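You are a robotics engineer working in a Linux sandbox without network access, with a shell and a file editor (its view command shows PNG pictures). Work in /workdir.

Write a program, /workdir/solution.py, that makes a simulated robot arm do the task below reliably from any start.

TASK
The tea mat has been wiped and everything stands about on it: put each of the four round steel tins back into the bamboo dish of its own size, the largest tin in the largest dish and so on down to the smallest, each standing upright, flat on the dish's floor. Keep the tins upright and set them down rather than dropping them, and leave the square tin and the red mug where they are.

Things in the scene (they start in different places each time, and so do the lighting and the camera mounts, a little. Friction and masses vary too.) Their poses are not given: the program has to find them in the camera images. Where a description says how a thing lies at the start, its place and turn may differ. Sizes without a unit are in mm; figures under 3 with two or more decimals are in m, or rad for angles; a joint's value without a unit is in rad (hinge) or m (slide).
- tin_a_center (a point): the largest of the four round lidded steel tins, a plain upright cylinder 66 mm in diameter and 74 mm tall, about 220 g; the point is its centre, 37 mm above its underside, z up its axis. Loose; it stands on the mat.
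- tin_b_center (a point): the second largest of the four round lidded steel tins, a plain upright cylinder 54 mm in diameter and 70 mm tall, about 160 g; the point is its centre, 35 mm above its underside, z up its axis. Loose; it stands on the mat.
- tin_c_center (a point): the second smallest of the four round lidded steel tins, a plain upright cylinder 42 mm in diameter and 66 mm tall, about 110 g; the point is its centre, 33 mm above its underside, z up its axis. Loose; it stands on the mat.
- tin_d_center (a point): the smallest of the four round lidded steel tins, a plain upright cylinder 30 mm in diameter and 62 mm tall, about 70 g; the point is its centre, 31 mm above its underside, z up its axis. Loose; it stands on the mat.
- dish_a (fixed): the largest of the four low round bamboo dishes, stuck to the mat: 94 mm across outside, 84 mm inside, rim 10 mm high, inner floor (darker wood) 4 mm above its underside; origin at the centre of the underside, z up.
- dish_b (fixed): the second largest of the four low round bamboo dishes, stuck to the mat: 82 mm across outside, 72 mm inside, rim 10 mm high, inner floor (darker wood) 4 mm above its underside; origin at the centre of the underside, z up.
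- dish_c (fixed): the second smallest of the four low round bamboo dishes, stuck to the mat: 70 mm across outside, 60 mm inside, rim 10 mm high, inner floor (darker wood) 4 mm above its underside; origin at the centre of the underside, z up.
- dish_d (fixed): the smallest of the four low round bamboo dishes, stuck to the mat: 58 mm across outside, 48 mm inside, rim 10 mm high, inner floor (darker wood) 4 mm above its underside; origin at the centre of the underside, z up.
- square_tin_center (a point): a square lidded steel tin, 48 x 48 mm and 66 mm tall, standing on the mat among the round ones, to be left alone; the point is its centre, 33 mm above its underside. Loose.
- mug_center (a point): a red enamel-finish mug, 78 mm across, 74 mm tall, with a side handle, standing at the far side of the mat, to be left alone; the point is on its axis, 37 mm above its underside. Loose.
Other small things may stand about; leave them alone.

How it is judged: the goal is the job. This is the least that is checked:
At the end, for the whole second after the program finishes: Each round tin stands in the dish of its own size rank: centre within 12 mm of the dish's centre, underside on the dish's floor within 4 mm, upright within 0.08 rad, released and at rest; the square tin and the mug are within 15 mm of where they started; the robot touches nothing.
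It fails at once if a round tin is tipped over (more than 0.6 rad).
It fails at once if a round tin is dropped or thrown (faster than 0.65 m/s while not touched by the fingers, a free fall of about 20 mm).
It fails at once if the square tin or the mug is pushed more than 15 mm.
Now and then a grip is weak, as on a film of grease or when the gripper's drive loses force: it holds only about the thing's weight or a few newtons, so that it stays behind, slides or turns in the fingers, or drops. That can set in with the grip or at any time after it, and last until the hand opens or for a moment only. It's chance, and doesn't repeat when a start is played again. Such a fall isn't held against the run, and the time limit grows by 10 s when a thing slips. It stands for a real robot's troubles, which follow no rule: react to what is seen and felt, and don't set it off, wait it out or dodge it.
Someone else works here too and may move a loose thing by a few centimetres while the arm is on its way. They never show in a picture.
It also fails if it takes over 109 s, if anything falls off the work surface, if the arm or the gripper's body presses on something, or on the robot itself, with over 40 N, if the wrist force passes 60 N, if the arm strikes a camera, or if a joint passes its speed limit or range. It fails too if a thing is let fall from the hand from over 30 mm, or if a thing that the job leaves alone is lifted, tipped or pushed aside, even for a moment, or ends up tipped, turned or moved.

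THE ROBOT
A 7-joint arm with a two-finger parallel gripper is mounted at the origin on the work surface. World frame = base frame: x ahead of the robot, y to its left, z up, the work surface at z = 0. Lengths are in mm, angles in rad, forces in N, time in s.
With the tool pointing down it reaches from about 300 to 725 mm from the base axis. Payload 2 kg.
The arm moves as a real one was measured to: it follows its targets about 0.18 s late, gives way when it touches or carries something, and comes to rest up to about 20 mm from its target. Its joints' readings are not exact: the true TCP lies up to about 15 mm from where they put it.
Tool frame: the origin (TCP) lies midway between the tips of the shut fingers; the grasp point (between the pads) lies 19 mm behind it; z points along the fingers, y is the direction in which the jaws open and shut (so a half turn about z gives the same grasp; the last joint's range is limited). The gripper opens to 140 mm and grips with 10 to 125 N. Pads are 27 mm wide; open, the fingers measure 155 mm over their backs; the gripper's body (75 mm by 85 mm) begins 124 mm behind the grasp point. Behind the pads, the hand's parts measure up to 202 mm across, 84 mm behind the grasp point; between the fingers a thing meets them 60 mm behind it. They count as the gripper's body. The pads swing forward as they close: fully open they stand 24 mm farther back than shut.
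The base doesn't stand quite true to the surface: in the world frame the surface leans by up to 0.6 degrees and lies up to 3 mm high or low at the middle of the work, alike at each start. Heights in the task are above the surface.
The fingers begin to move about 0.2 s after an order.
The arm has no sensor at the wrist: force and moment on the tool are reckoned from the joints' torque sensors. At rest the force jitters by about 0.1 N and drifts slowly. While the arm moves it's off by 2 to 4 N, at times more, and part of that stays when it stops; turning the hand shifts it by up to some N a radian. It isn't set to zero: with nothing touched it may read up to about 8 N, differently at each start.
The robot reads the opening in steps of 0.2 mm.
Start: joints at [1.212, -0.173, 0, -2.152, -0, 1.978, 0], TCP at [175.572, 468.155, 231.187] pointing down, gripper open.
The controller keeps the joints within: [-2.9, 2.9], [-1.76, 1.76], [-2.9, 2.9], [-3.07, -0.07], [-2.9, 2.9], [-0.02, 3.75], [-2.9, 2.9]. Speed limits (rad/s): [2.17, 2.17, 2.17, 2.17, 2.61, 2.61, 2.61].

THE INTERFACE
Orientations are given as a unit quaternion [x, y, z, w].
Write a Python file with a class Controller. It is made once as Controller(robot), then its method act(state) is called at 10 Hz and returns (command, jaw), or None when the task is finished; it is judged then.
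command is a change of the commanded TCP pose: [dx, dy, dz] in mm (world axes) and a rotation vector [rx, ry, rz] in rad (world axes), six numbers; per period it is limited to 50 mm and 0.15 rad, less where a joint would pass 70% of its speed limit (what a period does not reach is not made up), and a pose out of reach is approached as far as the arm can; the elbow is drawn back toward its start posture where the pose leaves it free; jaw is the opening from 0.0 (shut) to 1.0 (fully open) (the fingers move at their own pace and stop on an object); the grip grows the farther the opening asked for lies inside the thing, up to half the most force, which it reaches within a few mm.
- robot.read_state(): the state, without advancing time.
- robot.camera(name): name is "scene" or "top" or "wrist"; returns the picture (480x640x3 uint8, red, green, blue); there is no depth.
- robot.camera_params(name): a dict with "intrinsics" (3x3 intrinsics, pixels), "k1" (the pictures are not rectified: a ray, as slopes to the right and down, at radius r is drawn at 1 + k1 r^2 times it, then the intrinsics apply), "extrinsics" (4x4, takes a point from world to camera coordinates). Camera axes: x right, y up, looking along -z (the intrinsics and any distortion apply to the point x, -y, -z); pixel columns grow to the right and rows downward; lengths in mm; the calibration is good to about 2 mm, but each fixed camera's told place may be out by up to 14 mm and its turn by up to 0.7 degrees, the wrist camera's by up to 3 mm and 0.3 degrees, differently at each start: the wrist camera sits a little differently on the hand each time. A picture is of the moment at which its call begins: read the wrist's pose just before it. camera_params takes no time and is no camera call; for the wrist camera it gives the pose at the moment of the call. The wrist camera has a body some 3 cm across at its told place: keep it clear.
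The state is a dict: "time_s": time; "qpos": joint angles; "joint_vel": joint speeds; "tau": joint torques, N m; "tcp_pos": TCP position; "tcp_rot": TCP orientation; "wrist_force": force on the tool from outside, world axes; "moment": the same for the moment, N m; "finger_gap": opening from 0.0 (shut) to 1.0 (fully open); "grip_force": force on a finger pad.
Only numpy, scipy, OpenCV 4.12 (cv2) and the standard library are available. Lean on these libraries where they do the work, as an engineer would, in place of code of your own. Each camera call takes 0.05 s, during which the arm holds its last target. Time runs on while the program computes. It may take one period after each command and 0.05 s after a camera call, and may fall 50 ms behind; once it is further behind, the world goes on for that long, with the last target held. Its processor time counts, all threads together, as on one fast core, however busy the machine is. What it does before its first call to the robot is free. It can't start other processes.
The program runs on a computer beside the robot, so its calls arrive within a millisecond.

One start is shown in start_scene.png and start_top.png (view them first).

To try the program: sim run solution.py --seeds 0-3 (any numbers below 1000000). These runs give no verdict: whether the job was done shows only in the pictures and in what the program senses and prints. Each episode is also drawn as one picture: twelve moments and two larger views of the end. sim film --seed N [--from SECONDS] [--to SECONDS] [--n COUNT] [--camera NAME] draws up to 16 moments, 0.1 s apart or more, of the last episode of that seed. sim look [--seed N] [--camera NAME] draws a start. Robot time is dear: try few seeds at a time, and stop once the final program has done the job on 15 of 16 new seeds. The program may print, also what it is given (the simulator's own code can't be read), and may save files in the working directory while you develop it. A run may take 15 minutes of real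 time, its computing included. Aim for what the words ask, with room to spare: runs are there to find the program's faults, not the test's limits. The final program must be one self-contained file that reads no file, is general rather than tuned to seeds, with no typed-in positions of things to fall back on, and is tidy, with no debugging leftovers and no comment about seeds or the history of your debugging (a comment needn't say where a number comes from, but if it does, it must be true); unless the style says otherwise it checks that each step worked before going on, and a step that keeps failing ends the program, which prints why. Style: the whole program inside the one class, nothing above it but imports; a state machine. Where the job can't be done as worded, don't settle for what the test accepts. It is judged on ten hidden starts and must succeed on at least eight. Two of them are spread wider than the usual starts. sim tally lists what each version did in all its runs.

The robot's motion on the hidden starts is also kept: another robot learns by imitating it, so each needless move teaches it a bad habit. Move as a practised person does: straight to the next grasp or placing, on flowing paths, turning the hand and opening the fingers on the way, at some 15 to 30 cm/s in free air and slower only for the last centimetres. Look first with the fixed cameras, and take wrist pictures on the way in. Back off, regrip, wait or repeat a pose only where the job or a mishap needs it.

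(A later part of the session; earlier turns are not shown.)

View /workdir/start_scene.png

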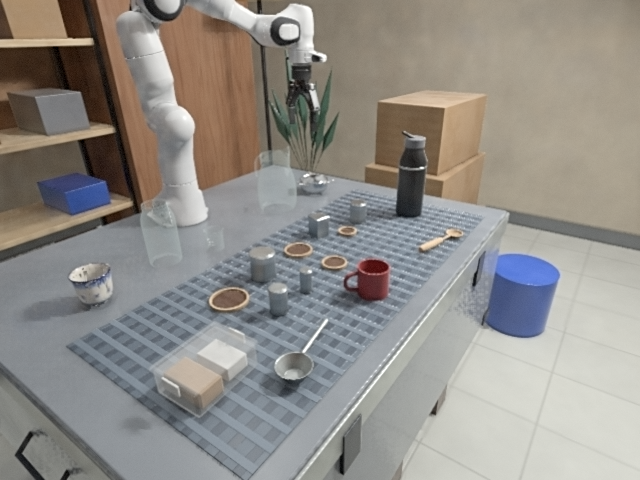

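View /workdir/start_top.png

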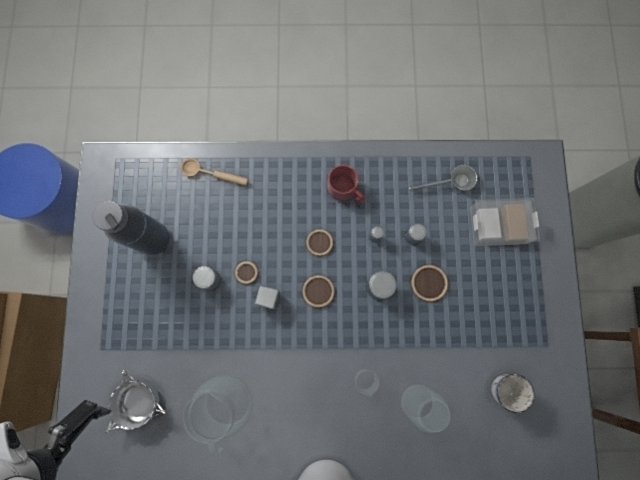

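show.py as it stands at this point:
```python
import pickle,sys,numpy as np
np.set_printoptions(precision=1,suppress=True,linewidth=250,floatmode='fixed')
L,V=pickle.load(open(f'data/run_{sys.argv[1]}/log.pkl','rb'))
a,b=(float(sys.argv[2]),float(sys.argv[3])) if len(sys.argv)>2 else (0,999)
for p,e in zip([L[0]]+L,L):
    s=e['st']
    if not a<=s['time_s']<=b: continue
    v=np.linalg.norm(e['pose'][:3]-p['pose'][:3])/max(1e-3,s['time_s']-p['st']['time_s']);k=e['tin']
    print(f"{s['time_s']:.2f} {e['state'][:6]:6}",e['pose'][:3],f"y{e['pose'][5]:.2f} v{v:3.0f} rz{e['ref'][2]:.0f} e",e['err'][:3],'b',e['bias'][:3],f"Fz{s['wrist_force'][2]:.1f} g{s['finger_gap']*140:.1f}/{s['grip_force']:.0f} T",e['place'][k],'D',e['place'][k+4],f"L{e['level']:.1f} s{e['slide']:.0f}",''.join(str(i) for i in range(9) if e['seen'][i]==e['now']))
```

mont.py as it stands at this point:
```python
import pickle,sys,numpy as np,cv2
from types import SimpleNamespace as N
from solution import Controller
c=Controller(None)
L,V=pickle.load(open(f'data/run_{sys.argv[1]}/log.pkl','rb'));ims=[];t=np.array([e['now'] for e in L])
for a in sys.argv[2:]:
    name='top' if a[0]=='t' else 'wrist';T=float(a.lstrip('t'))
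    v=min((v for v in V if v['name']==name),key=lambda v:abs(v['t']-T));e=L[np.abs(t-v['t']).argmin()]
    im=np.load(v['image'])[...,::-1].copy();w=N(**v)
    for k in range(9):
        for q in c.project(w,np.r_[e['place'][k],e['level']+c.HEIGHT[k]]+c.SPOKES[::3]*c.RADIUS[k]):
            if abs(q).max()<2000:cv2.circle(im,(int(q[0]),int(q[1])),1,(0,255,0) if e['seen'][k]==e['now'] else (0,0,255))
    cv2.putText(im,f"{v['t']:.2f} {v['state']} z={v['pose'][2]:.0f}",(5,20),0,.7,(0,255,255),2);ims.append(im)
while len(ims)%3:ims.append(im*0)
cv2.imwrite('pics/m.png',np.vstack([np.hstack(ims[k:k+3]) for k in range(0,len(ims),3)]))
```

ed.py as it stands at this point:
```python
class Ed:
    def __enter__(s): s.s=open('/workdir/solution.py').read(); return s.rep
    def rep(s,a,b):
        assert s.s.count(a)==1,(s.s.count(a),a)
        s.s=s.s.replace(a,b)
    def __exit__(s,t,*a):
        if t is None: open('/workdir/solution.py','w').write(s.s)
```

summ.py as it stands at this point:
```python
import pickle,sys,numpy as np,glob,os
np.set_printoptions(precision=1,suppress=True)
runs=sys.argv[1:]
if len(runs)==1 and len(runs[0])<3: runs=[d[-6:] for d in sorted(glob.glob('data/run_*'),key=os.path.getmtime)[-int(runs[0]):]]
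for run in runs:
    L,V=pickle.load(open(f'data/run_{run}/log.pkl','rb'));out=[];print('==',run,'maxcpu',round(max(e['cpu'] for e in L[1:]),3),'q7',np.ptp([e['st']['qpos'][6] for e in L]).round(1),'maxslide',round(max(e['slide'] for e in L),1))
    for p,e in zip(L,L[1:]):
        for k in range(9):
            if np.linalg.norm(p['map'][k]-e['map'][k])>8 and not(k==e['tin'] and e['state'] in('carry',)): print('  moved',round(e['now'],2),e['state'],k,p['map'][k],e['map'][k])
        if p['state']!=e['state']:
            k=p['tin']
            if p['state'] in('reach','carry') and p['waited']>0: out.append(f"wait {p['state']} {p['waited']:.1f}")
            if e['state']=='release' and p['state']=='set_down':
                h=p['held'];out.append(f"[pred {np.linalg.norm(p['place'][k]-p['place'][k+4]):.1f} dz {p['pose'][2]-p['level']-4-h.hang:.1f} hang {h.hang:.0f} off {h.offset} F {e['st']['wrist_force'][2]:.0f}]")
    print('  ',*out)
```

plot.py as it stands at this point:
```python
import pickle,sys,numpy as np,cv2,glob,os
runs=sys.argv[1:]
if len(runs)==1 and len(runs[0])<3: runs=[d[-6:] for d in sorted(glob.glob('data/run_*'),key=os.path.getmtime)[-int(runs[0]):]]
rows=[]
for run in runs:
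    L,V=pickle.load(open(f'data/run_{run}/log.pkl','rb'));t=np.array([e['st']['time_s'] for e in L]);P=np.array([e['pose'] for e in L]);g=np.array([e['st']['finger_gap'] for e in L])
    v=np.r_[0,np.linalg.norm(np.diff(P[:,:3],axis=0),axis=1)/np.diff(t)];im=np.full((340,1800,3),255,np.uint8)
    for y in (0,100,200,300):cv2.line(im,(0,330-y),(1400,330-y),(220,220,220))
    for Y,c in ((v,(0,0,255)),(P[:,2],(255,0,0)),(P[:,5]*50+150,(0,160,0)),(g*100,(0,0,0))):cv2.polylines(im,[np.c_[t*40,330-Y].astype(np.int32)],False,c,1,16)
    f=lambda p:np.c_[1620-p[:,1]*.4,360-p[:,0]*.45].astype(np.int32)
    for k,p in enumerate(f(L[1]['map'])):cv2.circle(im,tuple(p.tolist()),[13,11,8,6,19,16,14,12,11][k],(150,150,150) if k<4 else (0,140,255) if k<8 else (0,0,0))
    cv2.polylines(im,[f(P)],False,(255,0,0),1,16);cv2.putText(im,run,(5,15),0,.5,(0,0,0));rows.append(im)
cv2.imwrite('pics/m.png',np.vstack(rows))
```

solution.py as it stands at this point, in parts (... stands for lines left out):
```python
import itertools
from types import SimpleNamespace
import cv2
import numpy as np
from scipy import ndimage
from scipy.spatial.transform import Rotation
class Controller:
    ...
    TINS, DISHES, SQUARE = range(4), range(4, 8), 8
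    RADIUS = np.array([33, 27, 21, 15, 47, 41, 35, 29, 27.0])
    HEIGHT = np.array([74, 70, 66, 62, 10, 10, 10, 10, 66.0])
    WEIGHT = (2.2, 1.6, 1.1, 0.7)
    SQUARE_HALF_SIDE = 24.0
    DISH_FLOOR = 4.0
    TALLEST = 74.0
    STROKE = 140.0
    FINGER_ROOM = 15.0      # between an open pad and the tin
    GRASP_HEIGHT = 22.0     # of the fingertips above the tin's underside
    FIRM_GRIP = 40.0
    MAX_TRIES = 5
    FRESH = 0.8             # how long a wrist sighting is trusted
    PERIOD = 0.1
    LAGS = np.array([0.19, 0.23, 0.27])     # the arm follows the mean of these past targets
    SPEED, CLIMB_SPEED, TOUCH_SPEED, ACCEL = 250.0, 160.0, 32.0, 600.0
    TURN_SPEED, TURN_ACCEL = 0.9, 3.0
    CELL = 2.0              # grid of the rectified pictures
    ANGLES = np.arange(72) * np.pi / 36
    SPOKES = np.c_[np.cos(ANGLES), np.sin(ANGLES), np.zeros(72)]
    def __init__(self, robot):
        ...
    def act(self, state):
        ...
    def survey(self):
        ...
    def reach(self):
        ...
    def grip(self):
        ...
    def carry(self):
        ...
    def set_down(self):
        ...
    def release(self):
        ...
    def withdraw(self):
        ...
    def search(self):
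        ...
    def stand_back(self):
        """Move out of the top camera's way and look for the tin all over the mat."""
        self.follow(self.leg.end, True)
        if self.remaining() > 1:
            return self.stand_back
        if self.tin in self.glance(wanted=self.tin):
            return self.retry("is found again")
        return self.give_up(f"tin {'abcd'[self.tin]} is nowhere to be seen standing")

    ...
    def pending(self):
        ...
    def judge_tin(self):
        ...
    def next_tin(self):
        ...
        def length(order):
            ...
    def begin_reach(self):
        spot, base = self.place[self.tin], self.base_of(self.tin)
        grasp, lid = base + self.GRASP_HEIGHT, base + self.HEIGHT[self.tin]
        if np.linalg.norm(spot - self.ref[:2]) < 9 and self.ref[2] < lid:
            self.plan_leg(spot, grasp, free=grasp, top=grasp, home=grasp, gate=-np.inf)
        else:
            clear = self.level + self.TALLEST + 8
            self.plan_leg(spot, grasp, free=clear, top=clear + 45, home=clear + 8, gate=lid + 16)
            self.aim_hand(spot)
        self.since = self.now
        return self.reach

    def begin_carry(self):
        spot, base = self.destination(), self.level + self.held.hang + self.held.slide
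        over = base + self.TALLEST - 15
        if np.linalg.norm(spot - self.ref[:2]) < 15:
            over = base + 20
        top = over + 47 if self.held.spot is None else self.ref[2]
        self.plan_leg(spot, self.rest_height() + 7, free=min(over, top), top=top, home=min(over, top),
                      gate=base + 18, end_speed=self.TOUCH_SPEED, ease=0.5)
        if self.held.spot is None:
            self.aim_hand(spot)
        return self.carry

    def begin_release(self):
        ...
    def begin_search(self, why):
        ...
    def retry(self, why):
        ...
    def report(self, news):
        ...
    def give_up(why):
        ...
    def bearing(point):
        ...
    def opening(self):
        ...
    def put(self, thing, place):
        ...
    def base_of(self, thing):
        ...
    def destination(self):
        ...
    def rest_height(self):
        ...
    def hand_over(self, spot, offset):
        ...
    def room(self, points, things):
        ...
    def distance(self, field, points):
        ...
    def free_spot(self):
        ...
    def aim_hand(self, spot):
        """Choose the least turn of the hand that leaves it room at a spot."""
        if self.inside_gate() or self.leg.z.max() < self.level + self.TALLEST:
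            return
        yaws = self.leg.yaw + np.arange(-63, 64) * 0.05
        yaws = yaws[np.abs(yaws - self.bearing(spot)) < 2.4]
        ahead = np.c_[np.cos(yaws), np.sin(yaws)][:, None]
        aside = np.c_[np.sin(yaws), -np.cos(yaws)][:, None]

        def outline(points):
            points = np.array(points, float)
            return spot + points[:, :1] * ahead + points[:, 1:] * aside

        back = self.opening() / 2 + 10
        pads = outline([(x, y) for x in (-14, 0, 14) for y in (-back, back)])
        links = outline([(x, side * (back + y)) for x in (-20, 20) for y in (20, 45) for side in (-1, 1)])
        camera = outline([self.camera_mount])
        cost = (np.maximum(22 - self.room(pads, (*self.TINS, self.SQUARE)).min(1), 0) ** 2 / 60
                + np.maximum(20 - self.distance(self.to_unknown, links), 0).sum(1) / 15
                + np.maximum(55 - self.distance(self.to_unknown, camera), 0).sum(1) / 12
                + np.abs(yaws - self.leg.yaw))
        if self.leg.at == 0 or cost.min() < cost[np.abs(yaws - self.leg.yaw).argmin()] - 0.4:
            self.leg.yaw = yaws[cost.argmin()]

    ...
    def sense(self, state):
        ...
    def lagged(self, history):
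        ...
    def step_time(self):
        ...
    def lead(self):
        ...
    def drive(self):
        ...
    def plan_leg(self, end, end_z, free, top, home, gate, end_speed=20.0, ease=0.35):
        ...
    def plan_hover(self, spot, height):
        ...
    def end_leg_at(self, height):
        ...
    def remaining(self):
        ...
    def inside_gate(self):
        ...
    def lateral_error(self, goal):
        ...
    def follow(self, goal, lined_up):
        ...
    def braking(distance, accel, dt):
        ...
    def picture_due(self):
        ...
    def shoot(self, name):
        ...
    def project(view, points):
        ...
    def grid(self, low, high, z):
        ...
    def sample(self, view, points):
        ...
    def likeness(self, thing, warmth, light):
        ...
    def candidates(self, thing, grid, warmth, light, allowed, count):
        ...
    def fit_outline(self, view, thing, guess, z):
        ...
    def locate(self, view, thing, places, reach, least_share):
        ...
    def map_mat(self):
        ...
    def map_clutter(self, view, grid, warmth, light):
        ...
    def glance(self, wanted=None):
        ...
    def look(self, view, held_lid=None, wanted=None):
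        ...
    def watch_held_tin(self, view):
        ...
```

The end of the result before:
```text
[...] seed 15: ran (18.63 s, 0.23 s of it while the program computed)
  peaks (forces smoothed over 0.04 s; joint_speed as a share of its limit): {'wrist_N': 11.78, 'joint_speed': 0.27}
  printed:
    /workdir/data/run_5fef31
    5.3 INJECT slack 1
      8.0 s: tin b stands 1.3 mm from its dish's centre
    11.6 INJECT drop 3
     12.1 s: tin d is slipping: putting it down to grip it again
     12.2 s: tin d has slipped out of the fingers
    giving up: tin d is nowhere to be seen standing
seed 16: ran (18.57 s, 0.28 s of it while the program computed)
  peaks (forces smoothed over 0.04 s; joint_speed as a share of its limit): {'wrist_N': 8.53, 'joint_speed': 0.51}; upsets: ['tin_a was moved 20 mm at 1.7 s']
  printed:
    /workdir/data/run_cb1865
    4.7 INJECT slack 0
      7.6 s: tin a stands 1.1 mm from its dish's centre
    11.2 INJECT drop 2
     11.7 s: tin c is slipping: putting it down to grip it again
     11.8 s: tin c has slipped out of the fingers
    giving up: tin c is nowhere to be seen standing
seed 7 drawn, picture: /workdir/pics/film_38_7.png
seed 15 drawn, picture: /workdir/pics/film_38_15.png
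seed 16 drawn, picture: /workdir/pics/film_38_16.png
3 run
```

```bash
cd /workdir; python3 show.py 5fef31 5.2 6.2| cut -c1-170; python3 show.py 5fef31 11.5 12.6| cut -c1-170;  python3 mont.py f3dfde 11.4 11.7 14 ; cp pics/m.png pics/a.png; python3 mont.py 5fef31 12.1 12.4 15; cp pics/m.png pics/b.png;python3 mont.py cb1865 11.7 12 14.5; python3 -c "
import cv2,numpy as np
cv2.imwrite('pics/m.png',np.vstack([cv2.imread(f'pics/{n}.png') for n in 'abm']))"
```

View /workdir/pics/m.png

View /workdir/pics/film_38_16.png

```text
5.28 carry  [488.4  23.0  95.1] y1.22 v195 rz134 e [ 4.1 -4.2  2.8] b [-1.8 -2.0  3.8] Fz-2.3 g52.2/63 T [493.8  22.1] D [586.1 230.8] L3.0 s0 3
5.43 carry  [496.5  37.5 122.4] y1.22 v214 rz135 e [ 2.1 -3.0 -2.6] b [-1.6 -2.6  2.8] Fz0.7 g52.2/63 T [502.0  36.6] D [586.1 230.8] L3.0 s0 
5.53 carry  [504.1  51.4 133.7] y1.22 v194 rz135 e [ 2.1  1.8 -5.2] b [-1.7 -1.7  1.8] Fz0.1 g52.2/63 T [509.5  50.5] D [586.1 230.8] L3.0 s0 
5.68 carry  [517.4  81.6 142.0] y1.22 v227 rz135 e [ 2.9  4.4 -7.9] b [-1.9 -0.2 -0.1] Fz-0.0 g53.3/22 T [522.9  80.7] D [586.1 230.8] L3.0 s0 
5.78 carry  [526.1 102.7 141.7] y1.22 v228 rz130 e [ 3.8  6.3 -6.7] b [-2.1  0.8 -1.0] Fz-0.7 g53.3/22 T [531.6 101.8] D [583.5 227.1] L3.0 s0 346
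5.93 carry  [541.1 139.2 137.9] y1.23 v265 rz123 e [ 3.1  4.4 -3.0] b [-2.3  1.3 -1.2] Fz-0.9 g53.3/22 T [546.6 138.4] D [583.5 227.1] L3.0 s0 
6.03 carry  [549.8 160.7 133.5] y1.23 v236 rz105 e [3.2 4.7 0.1] b [-2.5  1.9 -0.9] Fz-0.7 g53.3/22 T [555.3 159.9] D [583.9 225.3] L5.2 s0 346
6.18 carry  [562.8 191.7 125.0] y1.22 v231 rz89 e [1.4 2.2 2.9] b [-2.7  2.0 -0.0] Fz0.8 g53.3/22 T [568.2 190.8] D [583.9 225.3] L5.2 s0 
11.53 carry  [550.9  54.4  97.8] y1.21 v190 rz135 e [ 3.4 -4.2  1.7] b [-2.1  0.1  3.8] Fz-0.7 g27.7/62 T [554.8  52.6] D [ 406.2 -232.5] L4.6 s0 8
11.68 carry  [542.8  42.0 123.5] y1.20 v198 rz136 e [ 3.3 -7.1 -2.2] b [-1.9 -2.4  3.0] Fz1.1 g27.7/62 T [546.7  40.2] D [ 406.2 -232.5] L4.6 s0 
11.78 carry  [535.0  26.0 133.0] y1.20 v202 rz136 e [ 1.3 -9.2 -3.3] b [-1.9 -4.3  2.5] Fz0.7 g27.7/62 T [538.9  24.2] D [ 404.3 -235.3] L4.6 s0 8
11.93 carry  [518.1 -11.1 137.5] y1.20 v273 rz136 e [ 1.1 -3.6 -2.3] b [-2.2 -4.1  2.1] Fz1.6 g31.2/0 T [521.9 -12.9] D [ 404.3 -235.3] L4.6 s0 
12.03 carry  [505.6 -35.7 137.2] y1.20 v276 rz136 e [ 1.5 -1.3 -1.2] b [-2.4 -3.8  2.1] Fz2.0 g31.2/0 T [509.5 -37.5] D [ 404.3 -235.3] L4.6 s0 
12.18 carry  [484.9 -73.4 135.5] y1.20 v287 rz136 e [3.5 2.0 0.6] b [-2.4 -2.6  2.4] Fz2.3 g10.1/0 T [509.5 -37.5] D [ 404.3 -235.3] L4.6 s0 
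12.28 search [476.9 -87.2 135.7] y1.20 v160 rz142 e [ 2.5 -0.7  0.4] b [-2.6 -3.1  2.4] Fz1.7 g9.9/0 T [509.5 -37.5] D [ 404.3 -235.3] L4.6 s0 
12.43 search [474.0 -91.1 136.0] y1.20 v 32 rz153 e [4.6 1.7 0.1] b [-1.4 -2.3  2.3] Fz2.3 g20.0/0 T [509.5 -37.5] D [ 404.3 -235.3] L4.6 s0 
12.53 search [474.3 -90.0 136.4] y1.20 v 12 rz163 e [4.3 0.7 0.8] b [-0.4 -2.2  2.5] Fz1.9 g44.9/0 T [509.5 -37.5] D [ 404.3 -235.3] L4.6 s0
```

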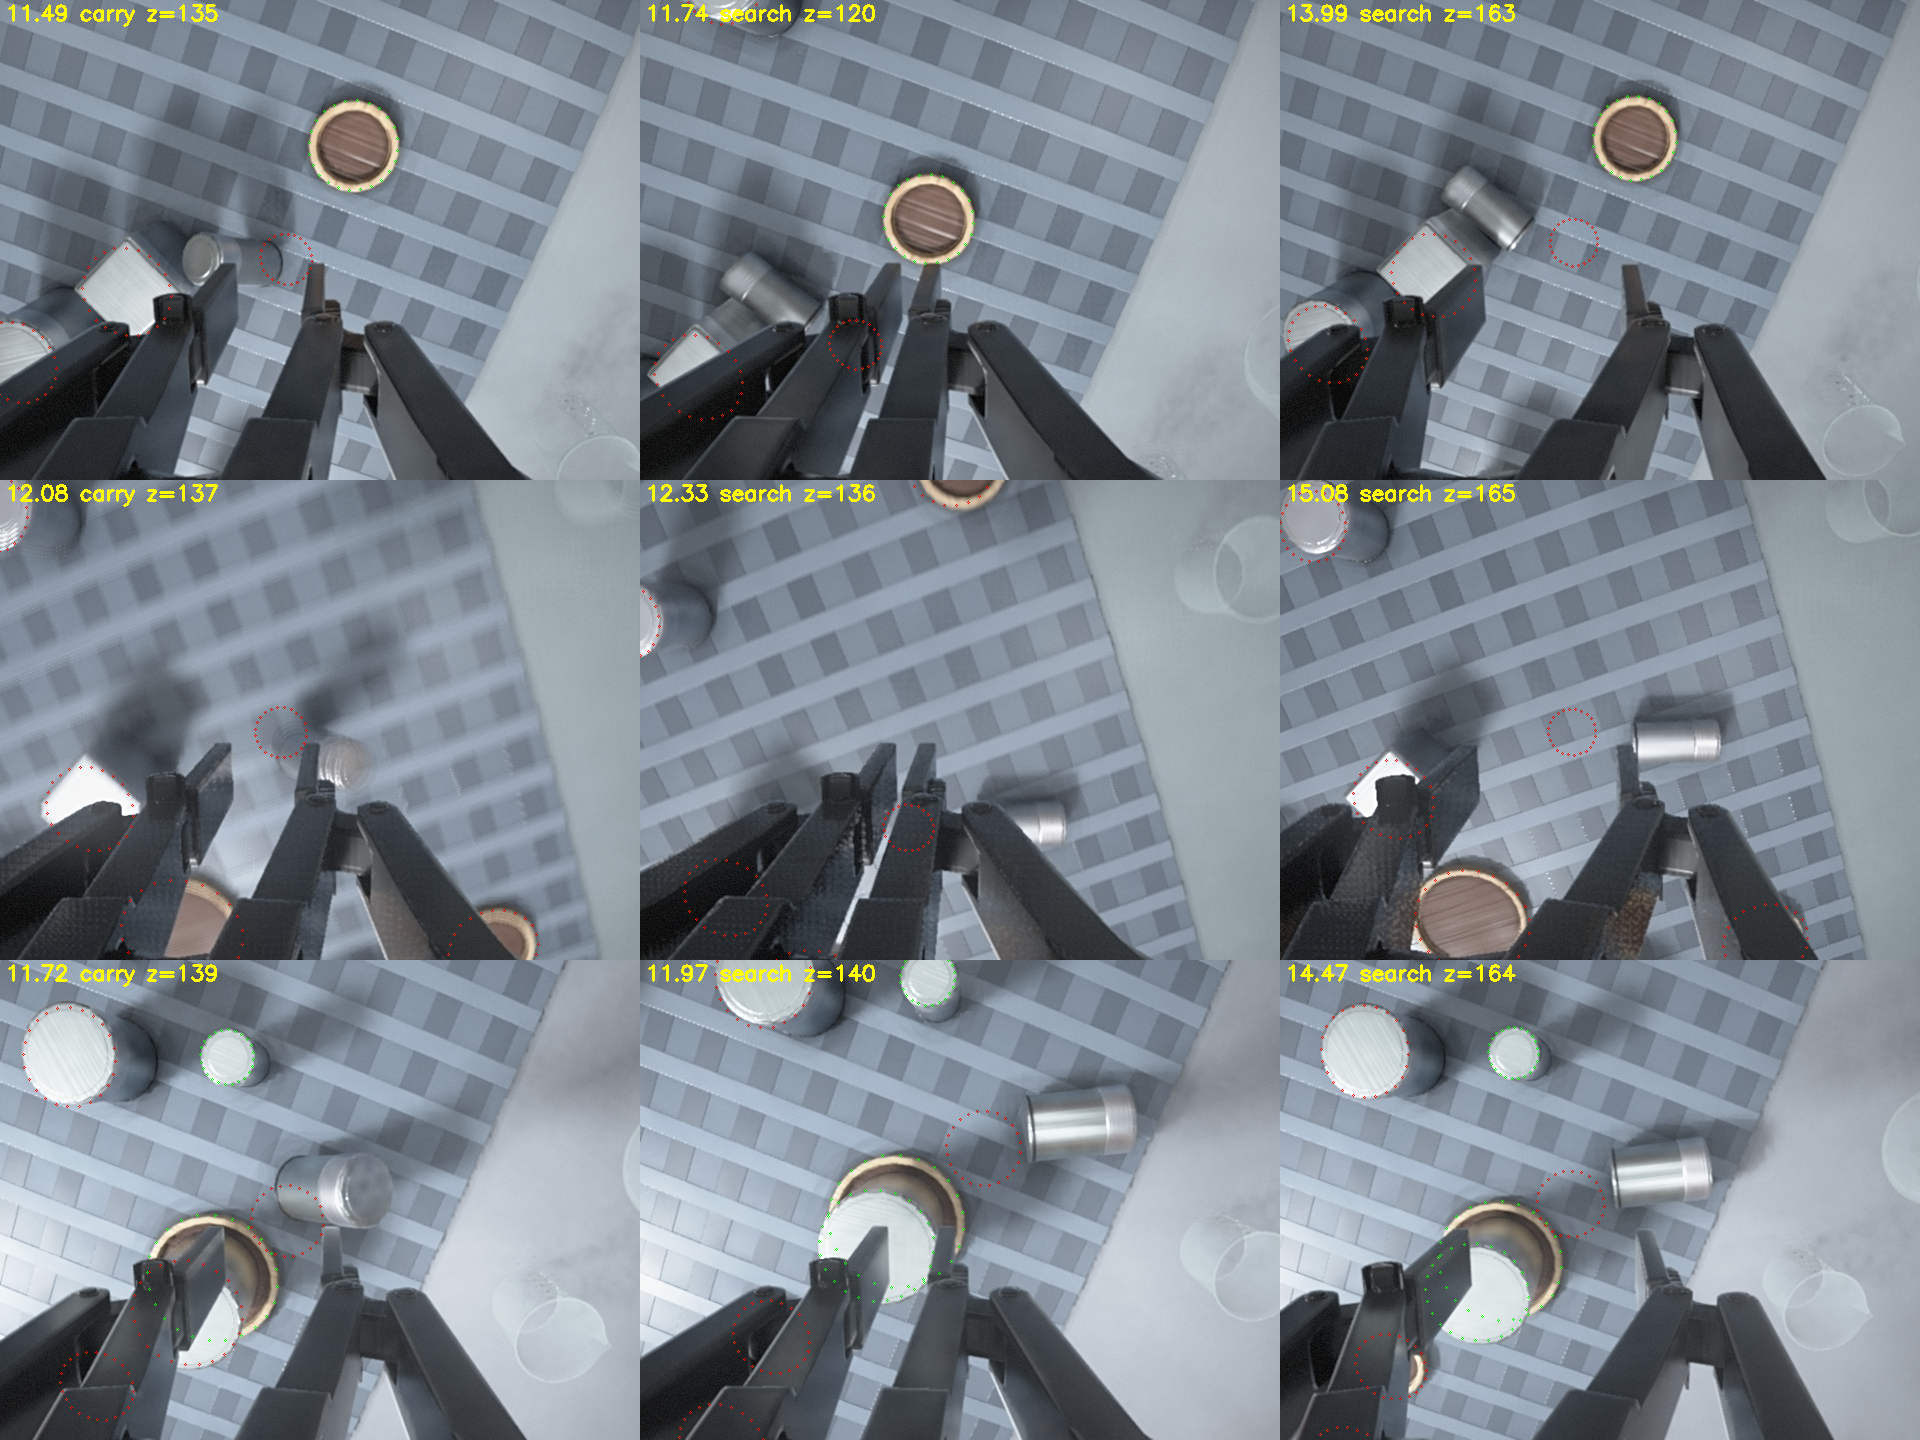

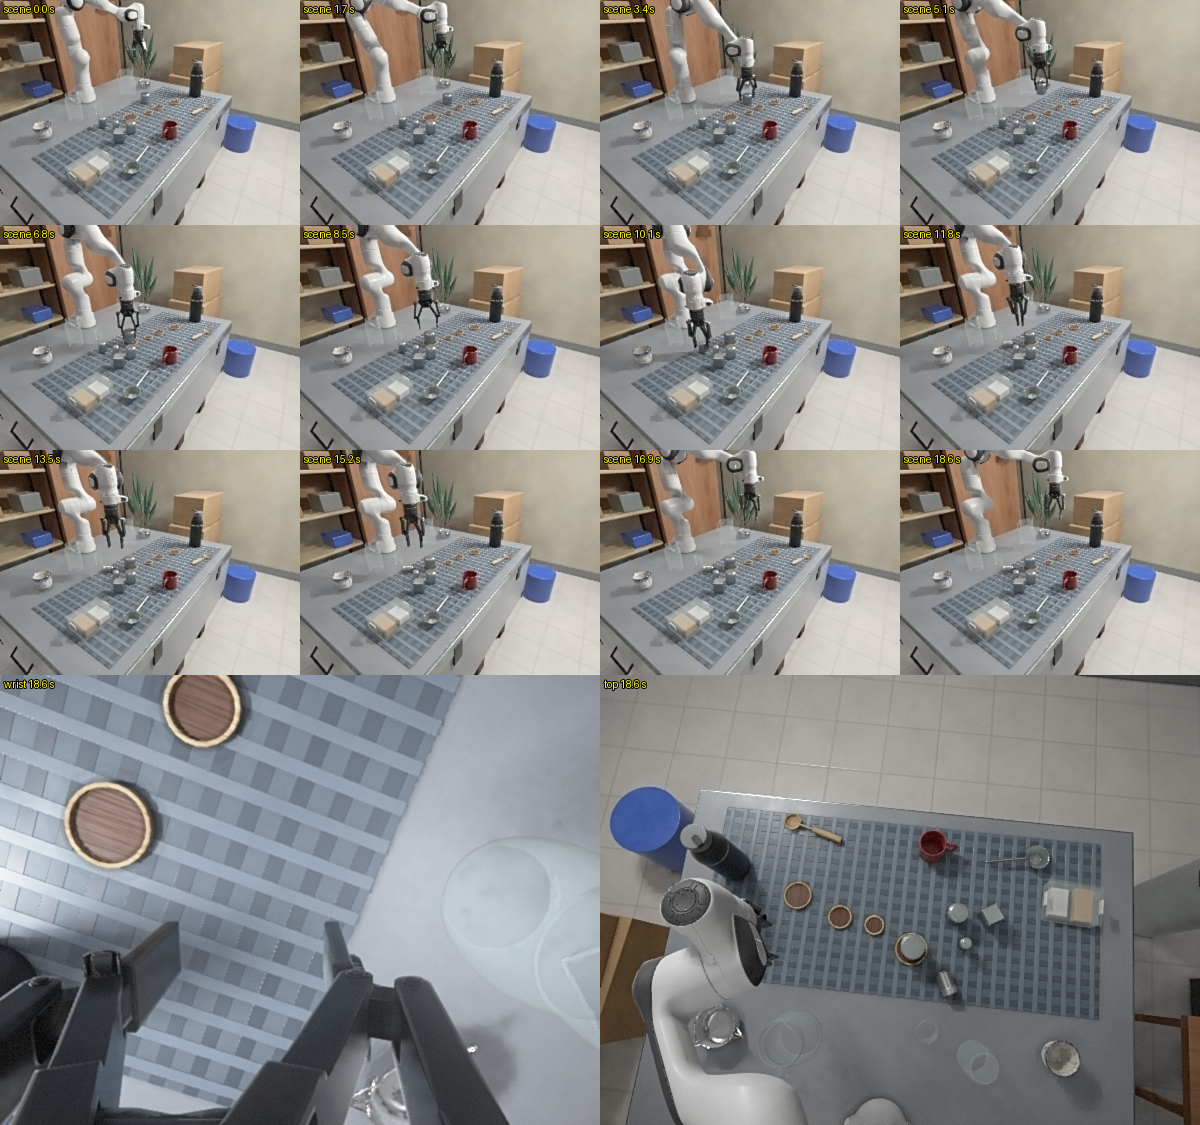

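```bash
cd /workdir; python3 - <<'E'
from ed import Ed
with Ed() as rep:
    rep('''        spot, base = self.destination(), self.level + self.held.hang + self.held.slide
        over = base + self.TALLEST - 15
        if np.linalg.norm(spot - self.ref[:2]) < 15:
            over = base + 20
        top = over + 47 if self.held.spot is None else self.ref[2]
''','''        """Plan the way with the tin: low over a clear mat, high where anything stands near it."""
        spot, base = self.destination(), self.level + self.held.hang + self.held.slide
        room = self.room(np.linspace(self.ref[:2], spot, 40), (*self.TINS, self.SQUARE)).min()
        if room > self.RADIUS[self.tin] + 55 or np.linalg.norm(spot - self.ref[:2]) < 15:
            over, top = base + 28, base + 50
        else:
            over, top = base + self.TALLEST - 15, base + self.TALLEST + 30
        if self.held.spot is not None:
            top = self.ref[2]
''')
    rep('''        if self.held.spot is None:
            self.aim_hand(spot)
        return self.carry''','''        self.aim_hand(spot)
        return self.carry''')
    rep("if self.inside_gate() or self.leg.z.max() < self.level + self.TALLEST:","if self.inside_gate() or self.leg.arc[-2] < 75:")
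    rep("is nowhere to be seen standing\")","is nowhere to be seen standing; it may have tipped over\")")
E
cat > inj.py <<'E'
Dev = Controller
class Controller(Dev):
    """slack jaw on long carries, a tin let go just after lift-off on the others"""
    done=None; on=None
    def inject(s,out):
        if out is None: return out
        if s.done is None: s.done=set()
        if s.on is None and s.state==s.carry and s.tin not in s.done:
            far=np.linalg.norm(s.leg.end-s.leg.start)>260
            if far and s.leg.at>s.leg.arc[1]+40: s.on='slack'
            if not far and len(s.done)%2==0: s.on='drop'
            if s.on: s.done.add(s.tin); s.t0=s.now; print(round(s.now,1),'INJECT',s.on,s.tin)
        if s.on=='slack':
            if s.state in (s.carry,s.set_down): return out[0],(s.held.gap+1.0)/140
            s.on=None
        if s.on=='drop':
            if s.now-s.t0<0.9 and s.state==s.carry: return out[0],(s.held.gap+3.5)/140
            s.on=None
        return out
    def sense(s,st):
        super().sense(st)
        if s.on=='drop': s.force=60; s.shot_time=s.now   # a slip that is neither felt nor seen until the fingers close
E
cat solution.py devtail.py inj.py > dev_inj.py; sim run dev_inj.py --seeds 7,15,17; python3 summ.py 3; python3 plot.py 3
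```

View /workdir/pics/m.png

```text
seed 7: ran (45.98 s, 0.23 s of it while the program computed)
  peaks (forces smoothed over 0.04 s; joint_speed as a share of its limit): {'wrist_N': 13.1, 'joint_speed': 0.48}
  printed:
    /workdir/data/run_bb0cad
    3.6 INJECT drop 0
      4.9 s: tin a has slipped out of the fingers
      6.8 s: tin a is not in its dish yet
     11.9 s: tin a stands 1.0 mm from its dish's centre
     18.1 s: tin d stands 2.6 mm from its dish's centre
    24.8 INJECT slack 2
     25.2 s: tin c is slipping: putting it down to grip it again
     27.2 s: tin c is not in its dish yet
     32.3 s: tin c stands 2.9 mm from its dish's centre
    36.1 INJECT slack 1
     36.5 s: tin b is slipping: putting it down to grip it again
     38.7 s: tin b is not in its dish yet
     43.3 s: tin b cannot be made out between the fingers
     44.1 s: tin b stands 4.4 mm from its dish's centre
    all four tins stand in their dishes
seed 15: ran (45.37 s, 0.27 s of it while the program computed)
  peaks (forces smoothed over 0.04 s; joint_speed as a share of its limit): {'wrist_N': 11.7, 'joint_speed': 0.32}
  printed:
    /workdir/data/run_55aad0
    4.5 INJECT drop 1
      5.7 s: tin b is slipping: putting it down to grip it again
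      5.8 s: tin b has slipped out of the fingers
      6.2 s: tin b is not in its dish yet
     11.9 s: tin b stands 1.9 mm from its dish's centre
    15.2 INJECT slack 3
     15.6 s: tin d is slipping: putting it down to grip it again
     17.6 s: tin d is not in its dish yet
     21.2 s: tin d stands 4.5 mm from its dish's centre
    24.6 INJECT slack 0
     25.0 s: tin a is slipping: putting it down to grip it again
     27.1 s: tin a is not in its dish yet
     31.8 s: tin a stands 5.3 mm from its dish's centre
    35.8 INJECT slack 2
     36.2 s: tin c is slipping: putting it down to grip it again
     38.4 s: tin c is not in its dish yet
     42.8 s: tin c stands 2.2 mm from its dish's centre
    all four tins stand in their dishes
seed 17: ran (34.67 s, 0.22 s of it while the program computed)
  peaks (forces smoothed over 0.04 s; joint_speed as a share of its limit): {'wrist_N': 10.53, 'joint_speed': 0.38}
  printed:
    /workdir/data/run_d8aec2
    5.1 INJECT slack 0
      5.5 s: tin a is slipping: putting it down to grip it again
      7.5 s: tin a is not in its dish yet
     12.1 s: tin a stands 1.9 mm from its dish's centre
     15.2 s: tin d is slipping: putting it down to grip it again
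     16.4 s: tin d is not in its dish yet
     20.1 s: tin d stands 2.6 mm from its dish's centre
     25.8 s: tin b stands 3.4 mm from its dish's centre
     32.1 s: tin c stands 2.6 mm from its dish's centre
    all four tins stand in their dishes
seed 7 drawn, picture: /workdir/pics/film_41_7.png
seed 15 drawn, picture: /workdir/pics/film_41_15.png
seed 17 drawn, picture: /workdir/pics/film_41_17.png
3 run
== d8aec2 maxcpu 0.15 q7 1.7 maxslide 19.6
  moved 19.77 set_down 3 [ 531.4 -135. ] [ 539.9 -140.4]
   [pred 270.7 dz -1.4 hang 29 off [-1.4  1.2] F 3] [pred 1.6 dz -2.2 hang 28 off [0.7 2.6] F 4] [pred 122.5 dz 16.5 hang 25 off [-0.3  2.6] F 0] wait carry 0.2 [pred 2.9 dz 0.3 hang 23 off [-0.6  2.6] F 1] wait carry 0.5 [pred 2.6 dz -0.8 hang 25 off [3.  1.7] F 4] [pred 1.1 dz -2.3 hang 26 off [-2.3  1.7] F 3]
== bb0cad maxcpu 0.139 q7 4.3 maxslide 3.1
  moved 6.58 search 0 [442.9 133.7] [434.1 205.7]
   wait carry 0.4 [pred 1.9 dz -2.1 hang 27 off [0.2 1.3] F 7] [pred 0.6 dz -1.7 hang 25 off [2.7 1.8] F 6] [pred 469.5 dz -2.8 hang 25 off [-0.4  2.3] F 4] [pred 2.5 dz -0.4 hang 24 off [1.1 2.5] F 7] [pred 333.7 dz -5.7 hang 27 off [1.1 2.6] F 6] [pred 3.5 dz -1.1 hang 24 off [-0.1  2. ] F 7]
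== 55aad0 maxcpu 0.16 q7 2.1 maxslide 3.9
  moved 5.92 search 1 [506.2  81.7] [481.   25.9]
   [pred 0.9 dz -0.8 hang 27 off [0.5 5.4] F 7] wait carry 0.1 [pred 222.4 dz -5.6 hang 26 off [-1.   4.2] F 9] [pred 2.7 dz -1.6 hang 23 off [1.2 4. ] F 10] [pred 426.3 dz -6.1 hang 27 off [2.1 4.6] F 6] [pred 2.8 dz 1.7 hang 25 off [1.2 4.6] F 8] [pred 343.2 dz -6.1 hang 26 off [1.1 5.1] F 8] [pred 2.8 dz -1.8 hang 23 off [-1.2  5. ] F 9]
```

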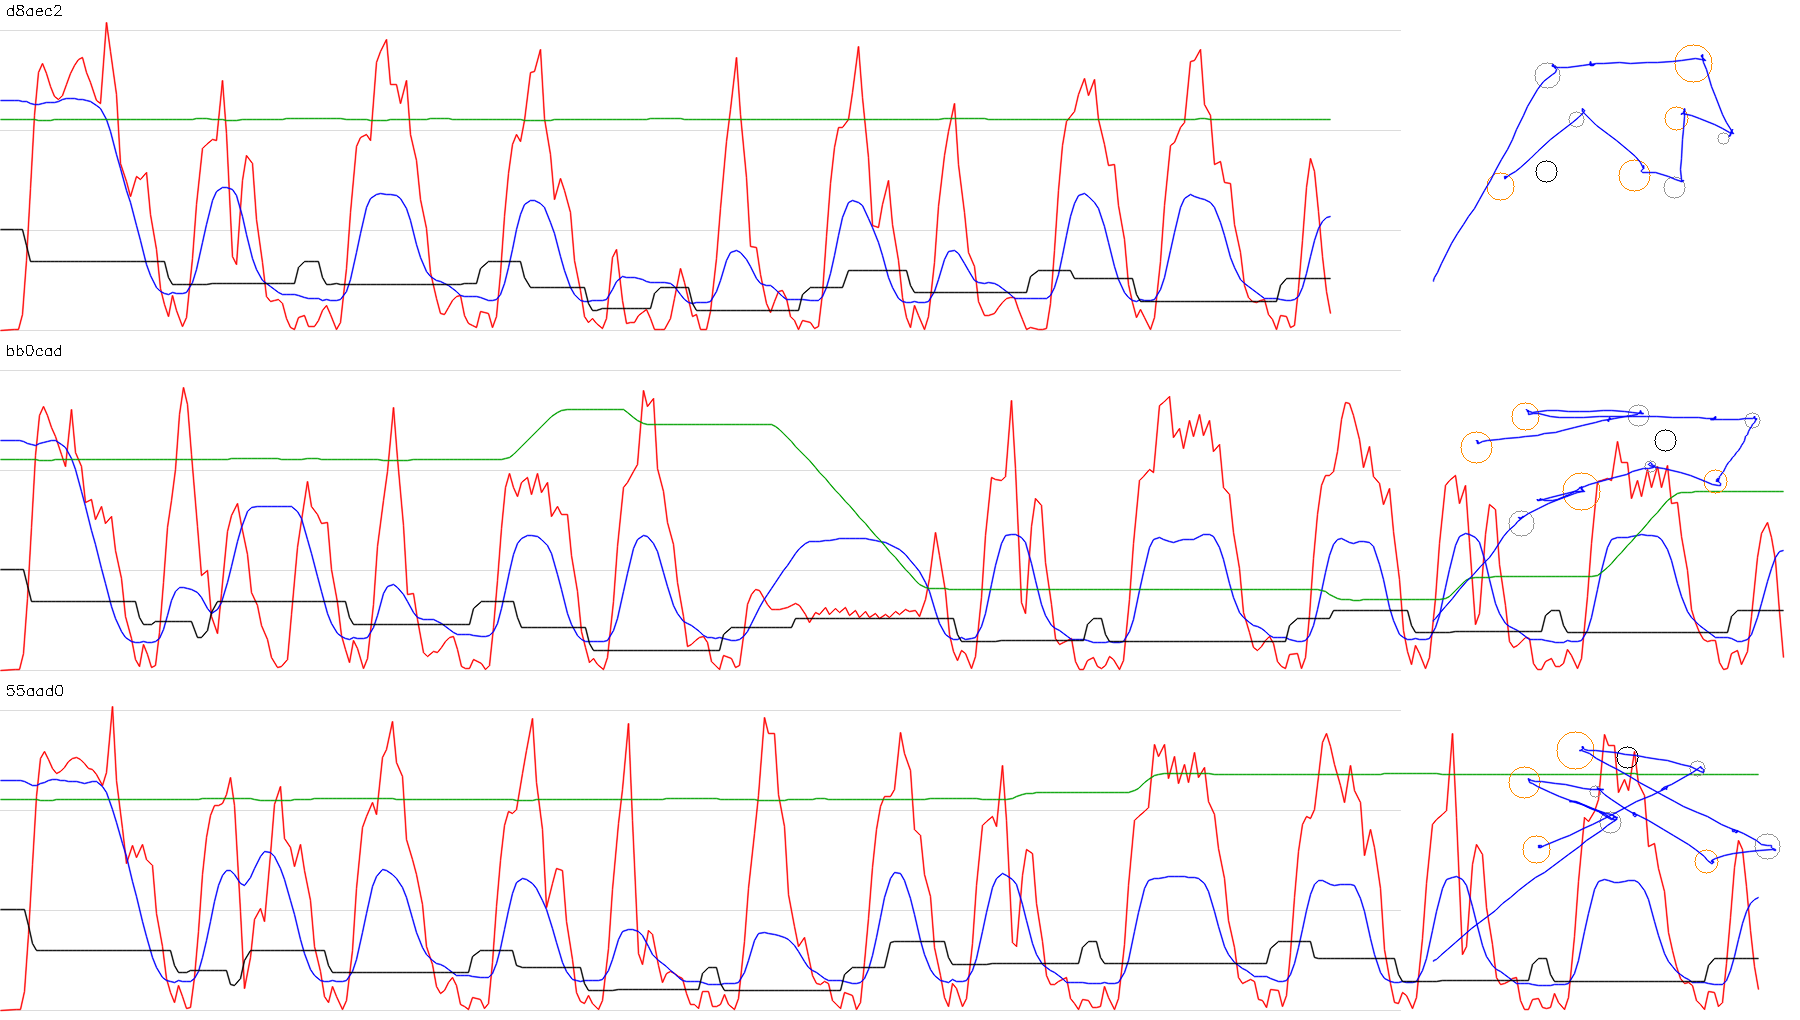

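```bash
cd /workdir; cat > an10.py <<'E'
import pickle,sys,numpy as np
from types import SimpleNamespace as N
from solution import Controller
np.set_printoptions(precision=1,suppress=True,sign=' ',floatmode='fixed')
c=Controller(None)
for run in sys.argv[1:]:
    L,V=pickle.load(open(f'data/run_{run}/log.pkl','rb'));t=np.array([e['now'] for e in L])
    for v in V:
        if v['state']=='release' and v['name']=='wrist':
            k=v['tin'];i=np.abs(t-v['t']).argmin()
            if np.linalg.norm(v['place'][k]-v['place'][k+4])>15:continue
            w=N(**dict(v,image=np.load(v['image'])));T=v['tool'][:2,:2];z=v['level']+4+c.HEIGHT[k]
            ce,sz,sh=c.fit_outline(w,k,v['place'][k],z);de,ds,dh=c.fit_outline(w,k+4,v['place'][k+4],v['level']+10)
            g=c.grid(v['place'][k]-60,v['place'][k]+60,z);cand=c.candidates(k,g,*c.sample(w,g),np.ones(g.shape[:2],bool),1)[0]
            print(run,k,'pred',(v['place'][k]-v['place'][k+4])@T,'lid-pred',(ce-v['place'][k])@T,'dish-pred',(de-v['place'][k+4])@T,'meas',(ce-de)@T,f'share {sh:.2f} {dh:.2f} size {sz:.3f} {ds:.3f} ring {cand[1]:.2f}',(cand[0]-ce)@T)
E
python3 an10.py d8aec2 bb0cad 55aad0 094459 06034d f97249 feebb0; python3 mont.py bb0cad 42.2 43.3 43.8
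```

View /workdir/pics/m.png

```text
d8aec2 0 pred [ 1.2  1.1] lid-pred [ 1.6 -0.6] dish-pred [ 1.1 -0.5] meas [ 1.7  1.0] share 0.54 0.54 size 1.025 1.021 ring 0.45 [ 0.3 -0.1]
d8aec2 3 pred [-0.5  2.9] lid-pred [-0.0 -1.2] dish-pred [ 1.1 -0.5] meas [-1.6  2.2] share 0.58 0.56 size 0.990 1.025 ring 0.49 [ 1.2 -1.4]
d8aec2 1 pred [ 0.9  2.4] lid-pred [ 1.5  0.3] dish-pred [ 0.9 -0.3] meas [ 1.5  3.0] share 0.50 0.56 size 0.987 1.012 ring 0.56 [ 0.4 -1.0]
d8aec2 2 pred [ 1.1  0.2] lid-pred [ 2.1 -0.5] dish-pred [ 0.9 -1.1] meas [ 2.2  0.7] share 0.56 0.57 size 0.962 1.010 ring 0.61 [-0.2 -0.2]
bb0cad 0 pred [ 1.4  1.3] lid-pred [-0.2 -0.8] dish-pred [ 0.4 -0.4] meas [ 0.7  0.9] share 0.68 0.53 size 0.982 0.995 ring 0.69 [ 0.2  0.8]
bb0cad 3 pred [-0.5 -0.3] lid-pred [-1.2  0.8] dish-pred [ 0.9  0.4] meas [-2.6  0.0] share 0.61 0.61 size 0.957 1.008 ring 0.70 [ 0.5  1.1]
bb0cad 2 pred [ 2.1 -1.4] lid-pred [-0.5  0.4] dish-pred [-1.0  0.1] meas [ 2.6 -1.2] share 0.65 0.64 size 1.039 1.010 ring 0.66 [-1.4 -0.7]
bb0cad 1 pred [ 2.4  2.6] lid-pred [ 1.1 -1.4] dish-pred [-0.0 -1.9] meas [ 3.4  3.1] share 0.58 0.54 size 1.030 1.014 ring 0.53 [-4.4 -0.8]
55aad0 1 pred [ 0.8 -0.5] lid-pred [ 1.1 -1.5] dish-pred [ 0.4 -0.8] meas [ 1.5 -1.2] share 0.96 0.54 size 0.984 1.015 ring 0.72 [ 0.7  0.8]
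55aad0 3 pred [-2.1  1.6] lid-pred [-0.5 -0.4] dish-pred [ 1.6 -0.2] meas [-4.2  1.5] share 0.94 0.56 size 0.965 1.015 ring 0.74 [ 0.5  0.4]
55aad0 0 pred [-1.3  2.5] lid-pred [-0.2  0.4] dish-pred [ 1.8 -1.0] meas [-3.3  3.9] share 0.74 0.46 size 1.013 1.011 ring 0.62 [ 0.2 -0.4]
55aad0 2 pred [ 1.3  2.4] lid-pred [-1.0 -1.4] dish-pred [ 1.2 -1.0] meas [-0.9  2.0] share 0.65 0.56 size 0.978 1.013 ring 0.51 [ 1.2 -0.6]
094459 3 pred [ 1.6  0.5] lid-pred [-0.2 -0.5] dish-pred [ 1.2 -1.1] meas [ 0.3  1.1] share 0.89 0.61 size 0.972 1.015 ring 0.76 [ 0.2  0.5]
094459 0 pred [-0.0  1.6] lid-pred [-0.2 -0.3] dish-pred [ 1.3 -0.1] meas [-1.6  1.4] share 0.76 0.54 size 0.972 0.993 ring 0.76 [ 0.2  0.3]
094459 1 pred [ 0.7  2.5] lid-pred [ 0.7  0.4] dish-pred [ 1.6 -0.4] meas [-0.3  3.2] share 0.89 0.56 size 0.983 1.011 ring 0.75 [-0.7 -0.4]
094459 2 pred [-1.0  0.6] lid-pred [-1.0 -0.4] dish-pred [ 0.9 -0.1] meas [-3.0  0.3] share 0.90 0.60 size 0.985 1.006 ring 0.74 [-0.9  0.2]
06034d 3 pred [ 0.2  1.0] lid-pred [ 0.2  0.7] dish-pred [ 0.8 -1.2] meas [-0.4  2.9] share 0.64 0.57 size 0.963 1.004 ring 0.68 [-0.2 -0.7]
06034d 2 pred [ 0.8 -0.5] lid-pred [ 1.7  0.1] dish-pred [ 0.4 -0.7] meas [ 2.1  0.3] share 0.74 0.60 size 0.974 0.998 ring 0.72 [ 0.2 -0.8]
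06034d 1 pred [ 1.3 -0.5] lid-pred [ 2.3 -0.7] dish-pred [ 0.6 -0.3] meas [ 3.0 -1.0] share 0.69 0.60 size 0.989 1.006 ring 0.78 [-0.5 -0.0]
06034d 0 pred [ 0.3  0.7] lid-pred [ 0.4  0.1] dish-pred [-0.2 -0.9] meas [ 0.9  1.8] share 0.68 0.51 size 1.029 1.009 ring 0.61 [-3.0 -1.1]
f97249 3 pred [ 1.0  0.1] lid-pred [-0.2 -1.0] dish-pred [ 1.3 -0.0] meas [-0.5 -0.8] share 0.88 0.60 size 0.985 1.028 ring 0.69 [ 0.2  1.0]
f97249 0 pred [ 0.2  0.3] lid-pred [-1.0 -1.1] dish-pred [ 0.6 -0.5] meas [-1.4 -0.3] share 0.82 0.53 size 1.004 1.009 ring 0.70 [-0.6 -0.1]
f97249 1 pred [ 2.0  2.1] lid-pred [-0.4 -0.0] dish-pred [ 0.4 -0.7] meas [ 1.1  2.8] share 0.56 0.58 size 1.063 1.027 ring 0.50 [ 2.4  0.4]
f97249 2 pred [ 0.7 -0.5] lid-pred [ 2.1 -1.0] dish-pred [ 0.2 -0.5] meas [ 2.6 -1.0] share 0.50 0.61 size 1.053 1.027 ring 0.40 [ 1.9  1.6]
feebb0 3 pred [ 0.6  0.5] lid-pred [-0.2 -0.3] dish-pred [ 0.9 -0.7] meas [-0.5  0.9] share 0.97 0.53 size 0.968 1.017 ring 0.70 [ 0.2  0.3]
feebb0 2 pred [ 0.5  1.0] lid-pred [-0.4  0.3] dish-pred [ 1.2  0.1] meas [-1.1  1.2] share 0.79 0.51 size 0.983 1.014 ring 0.70 [ 0.4 -0.3]
feebb0 0 pred [ 0.7 -0.0] lid-pred [ 0.3 -0.1] dish-pred [ 1.4 -0.6] meas [-0.5  0.4] share 0.83 0.56 size 1.004 1.015 ring 0.74 [-0.3  0.1]
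feebb0 1 pred [-0.3 -0.6] lid-pred [-1.2 -0.0] dish-pred [ 1.2  0.1] meas [-2.7 -0.8] share 0.76 0.58 size 0.983 1.006 ring 0.71 [-0.7  0.7]
```

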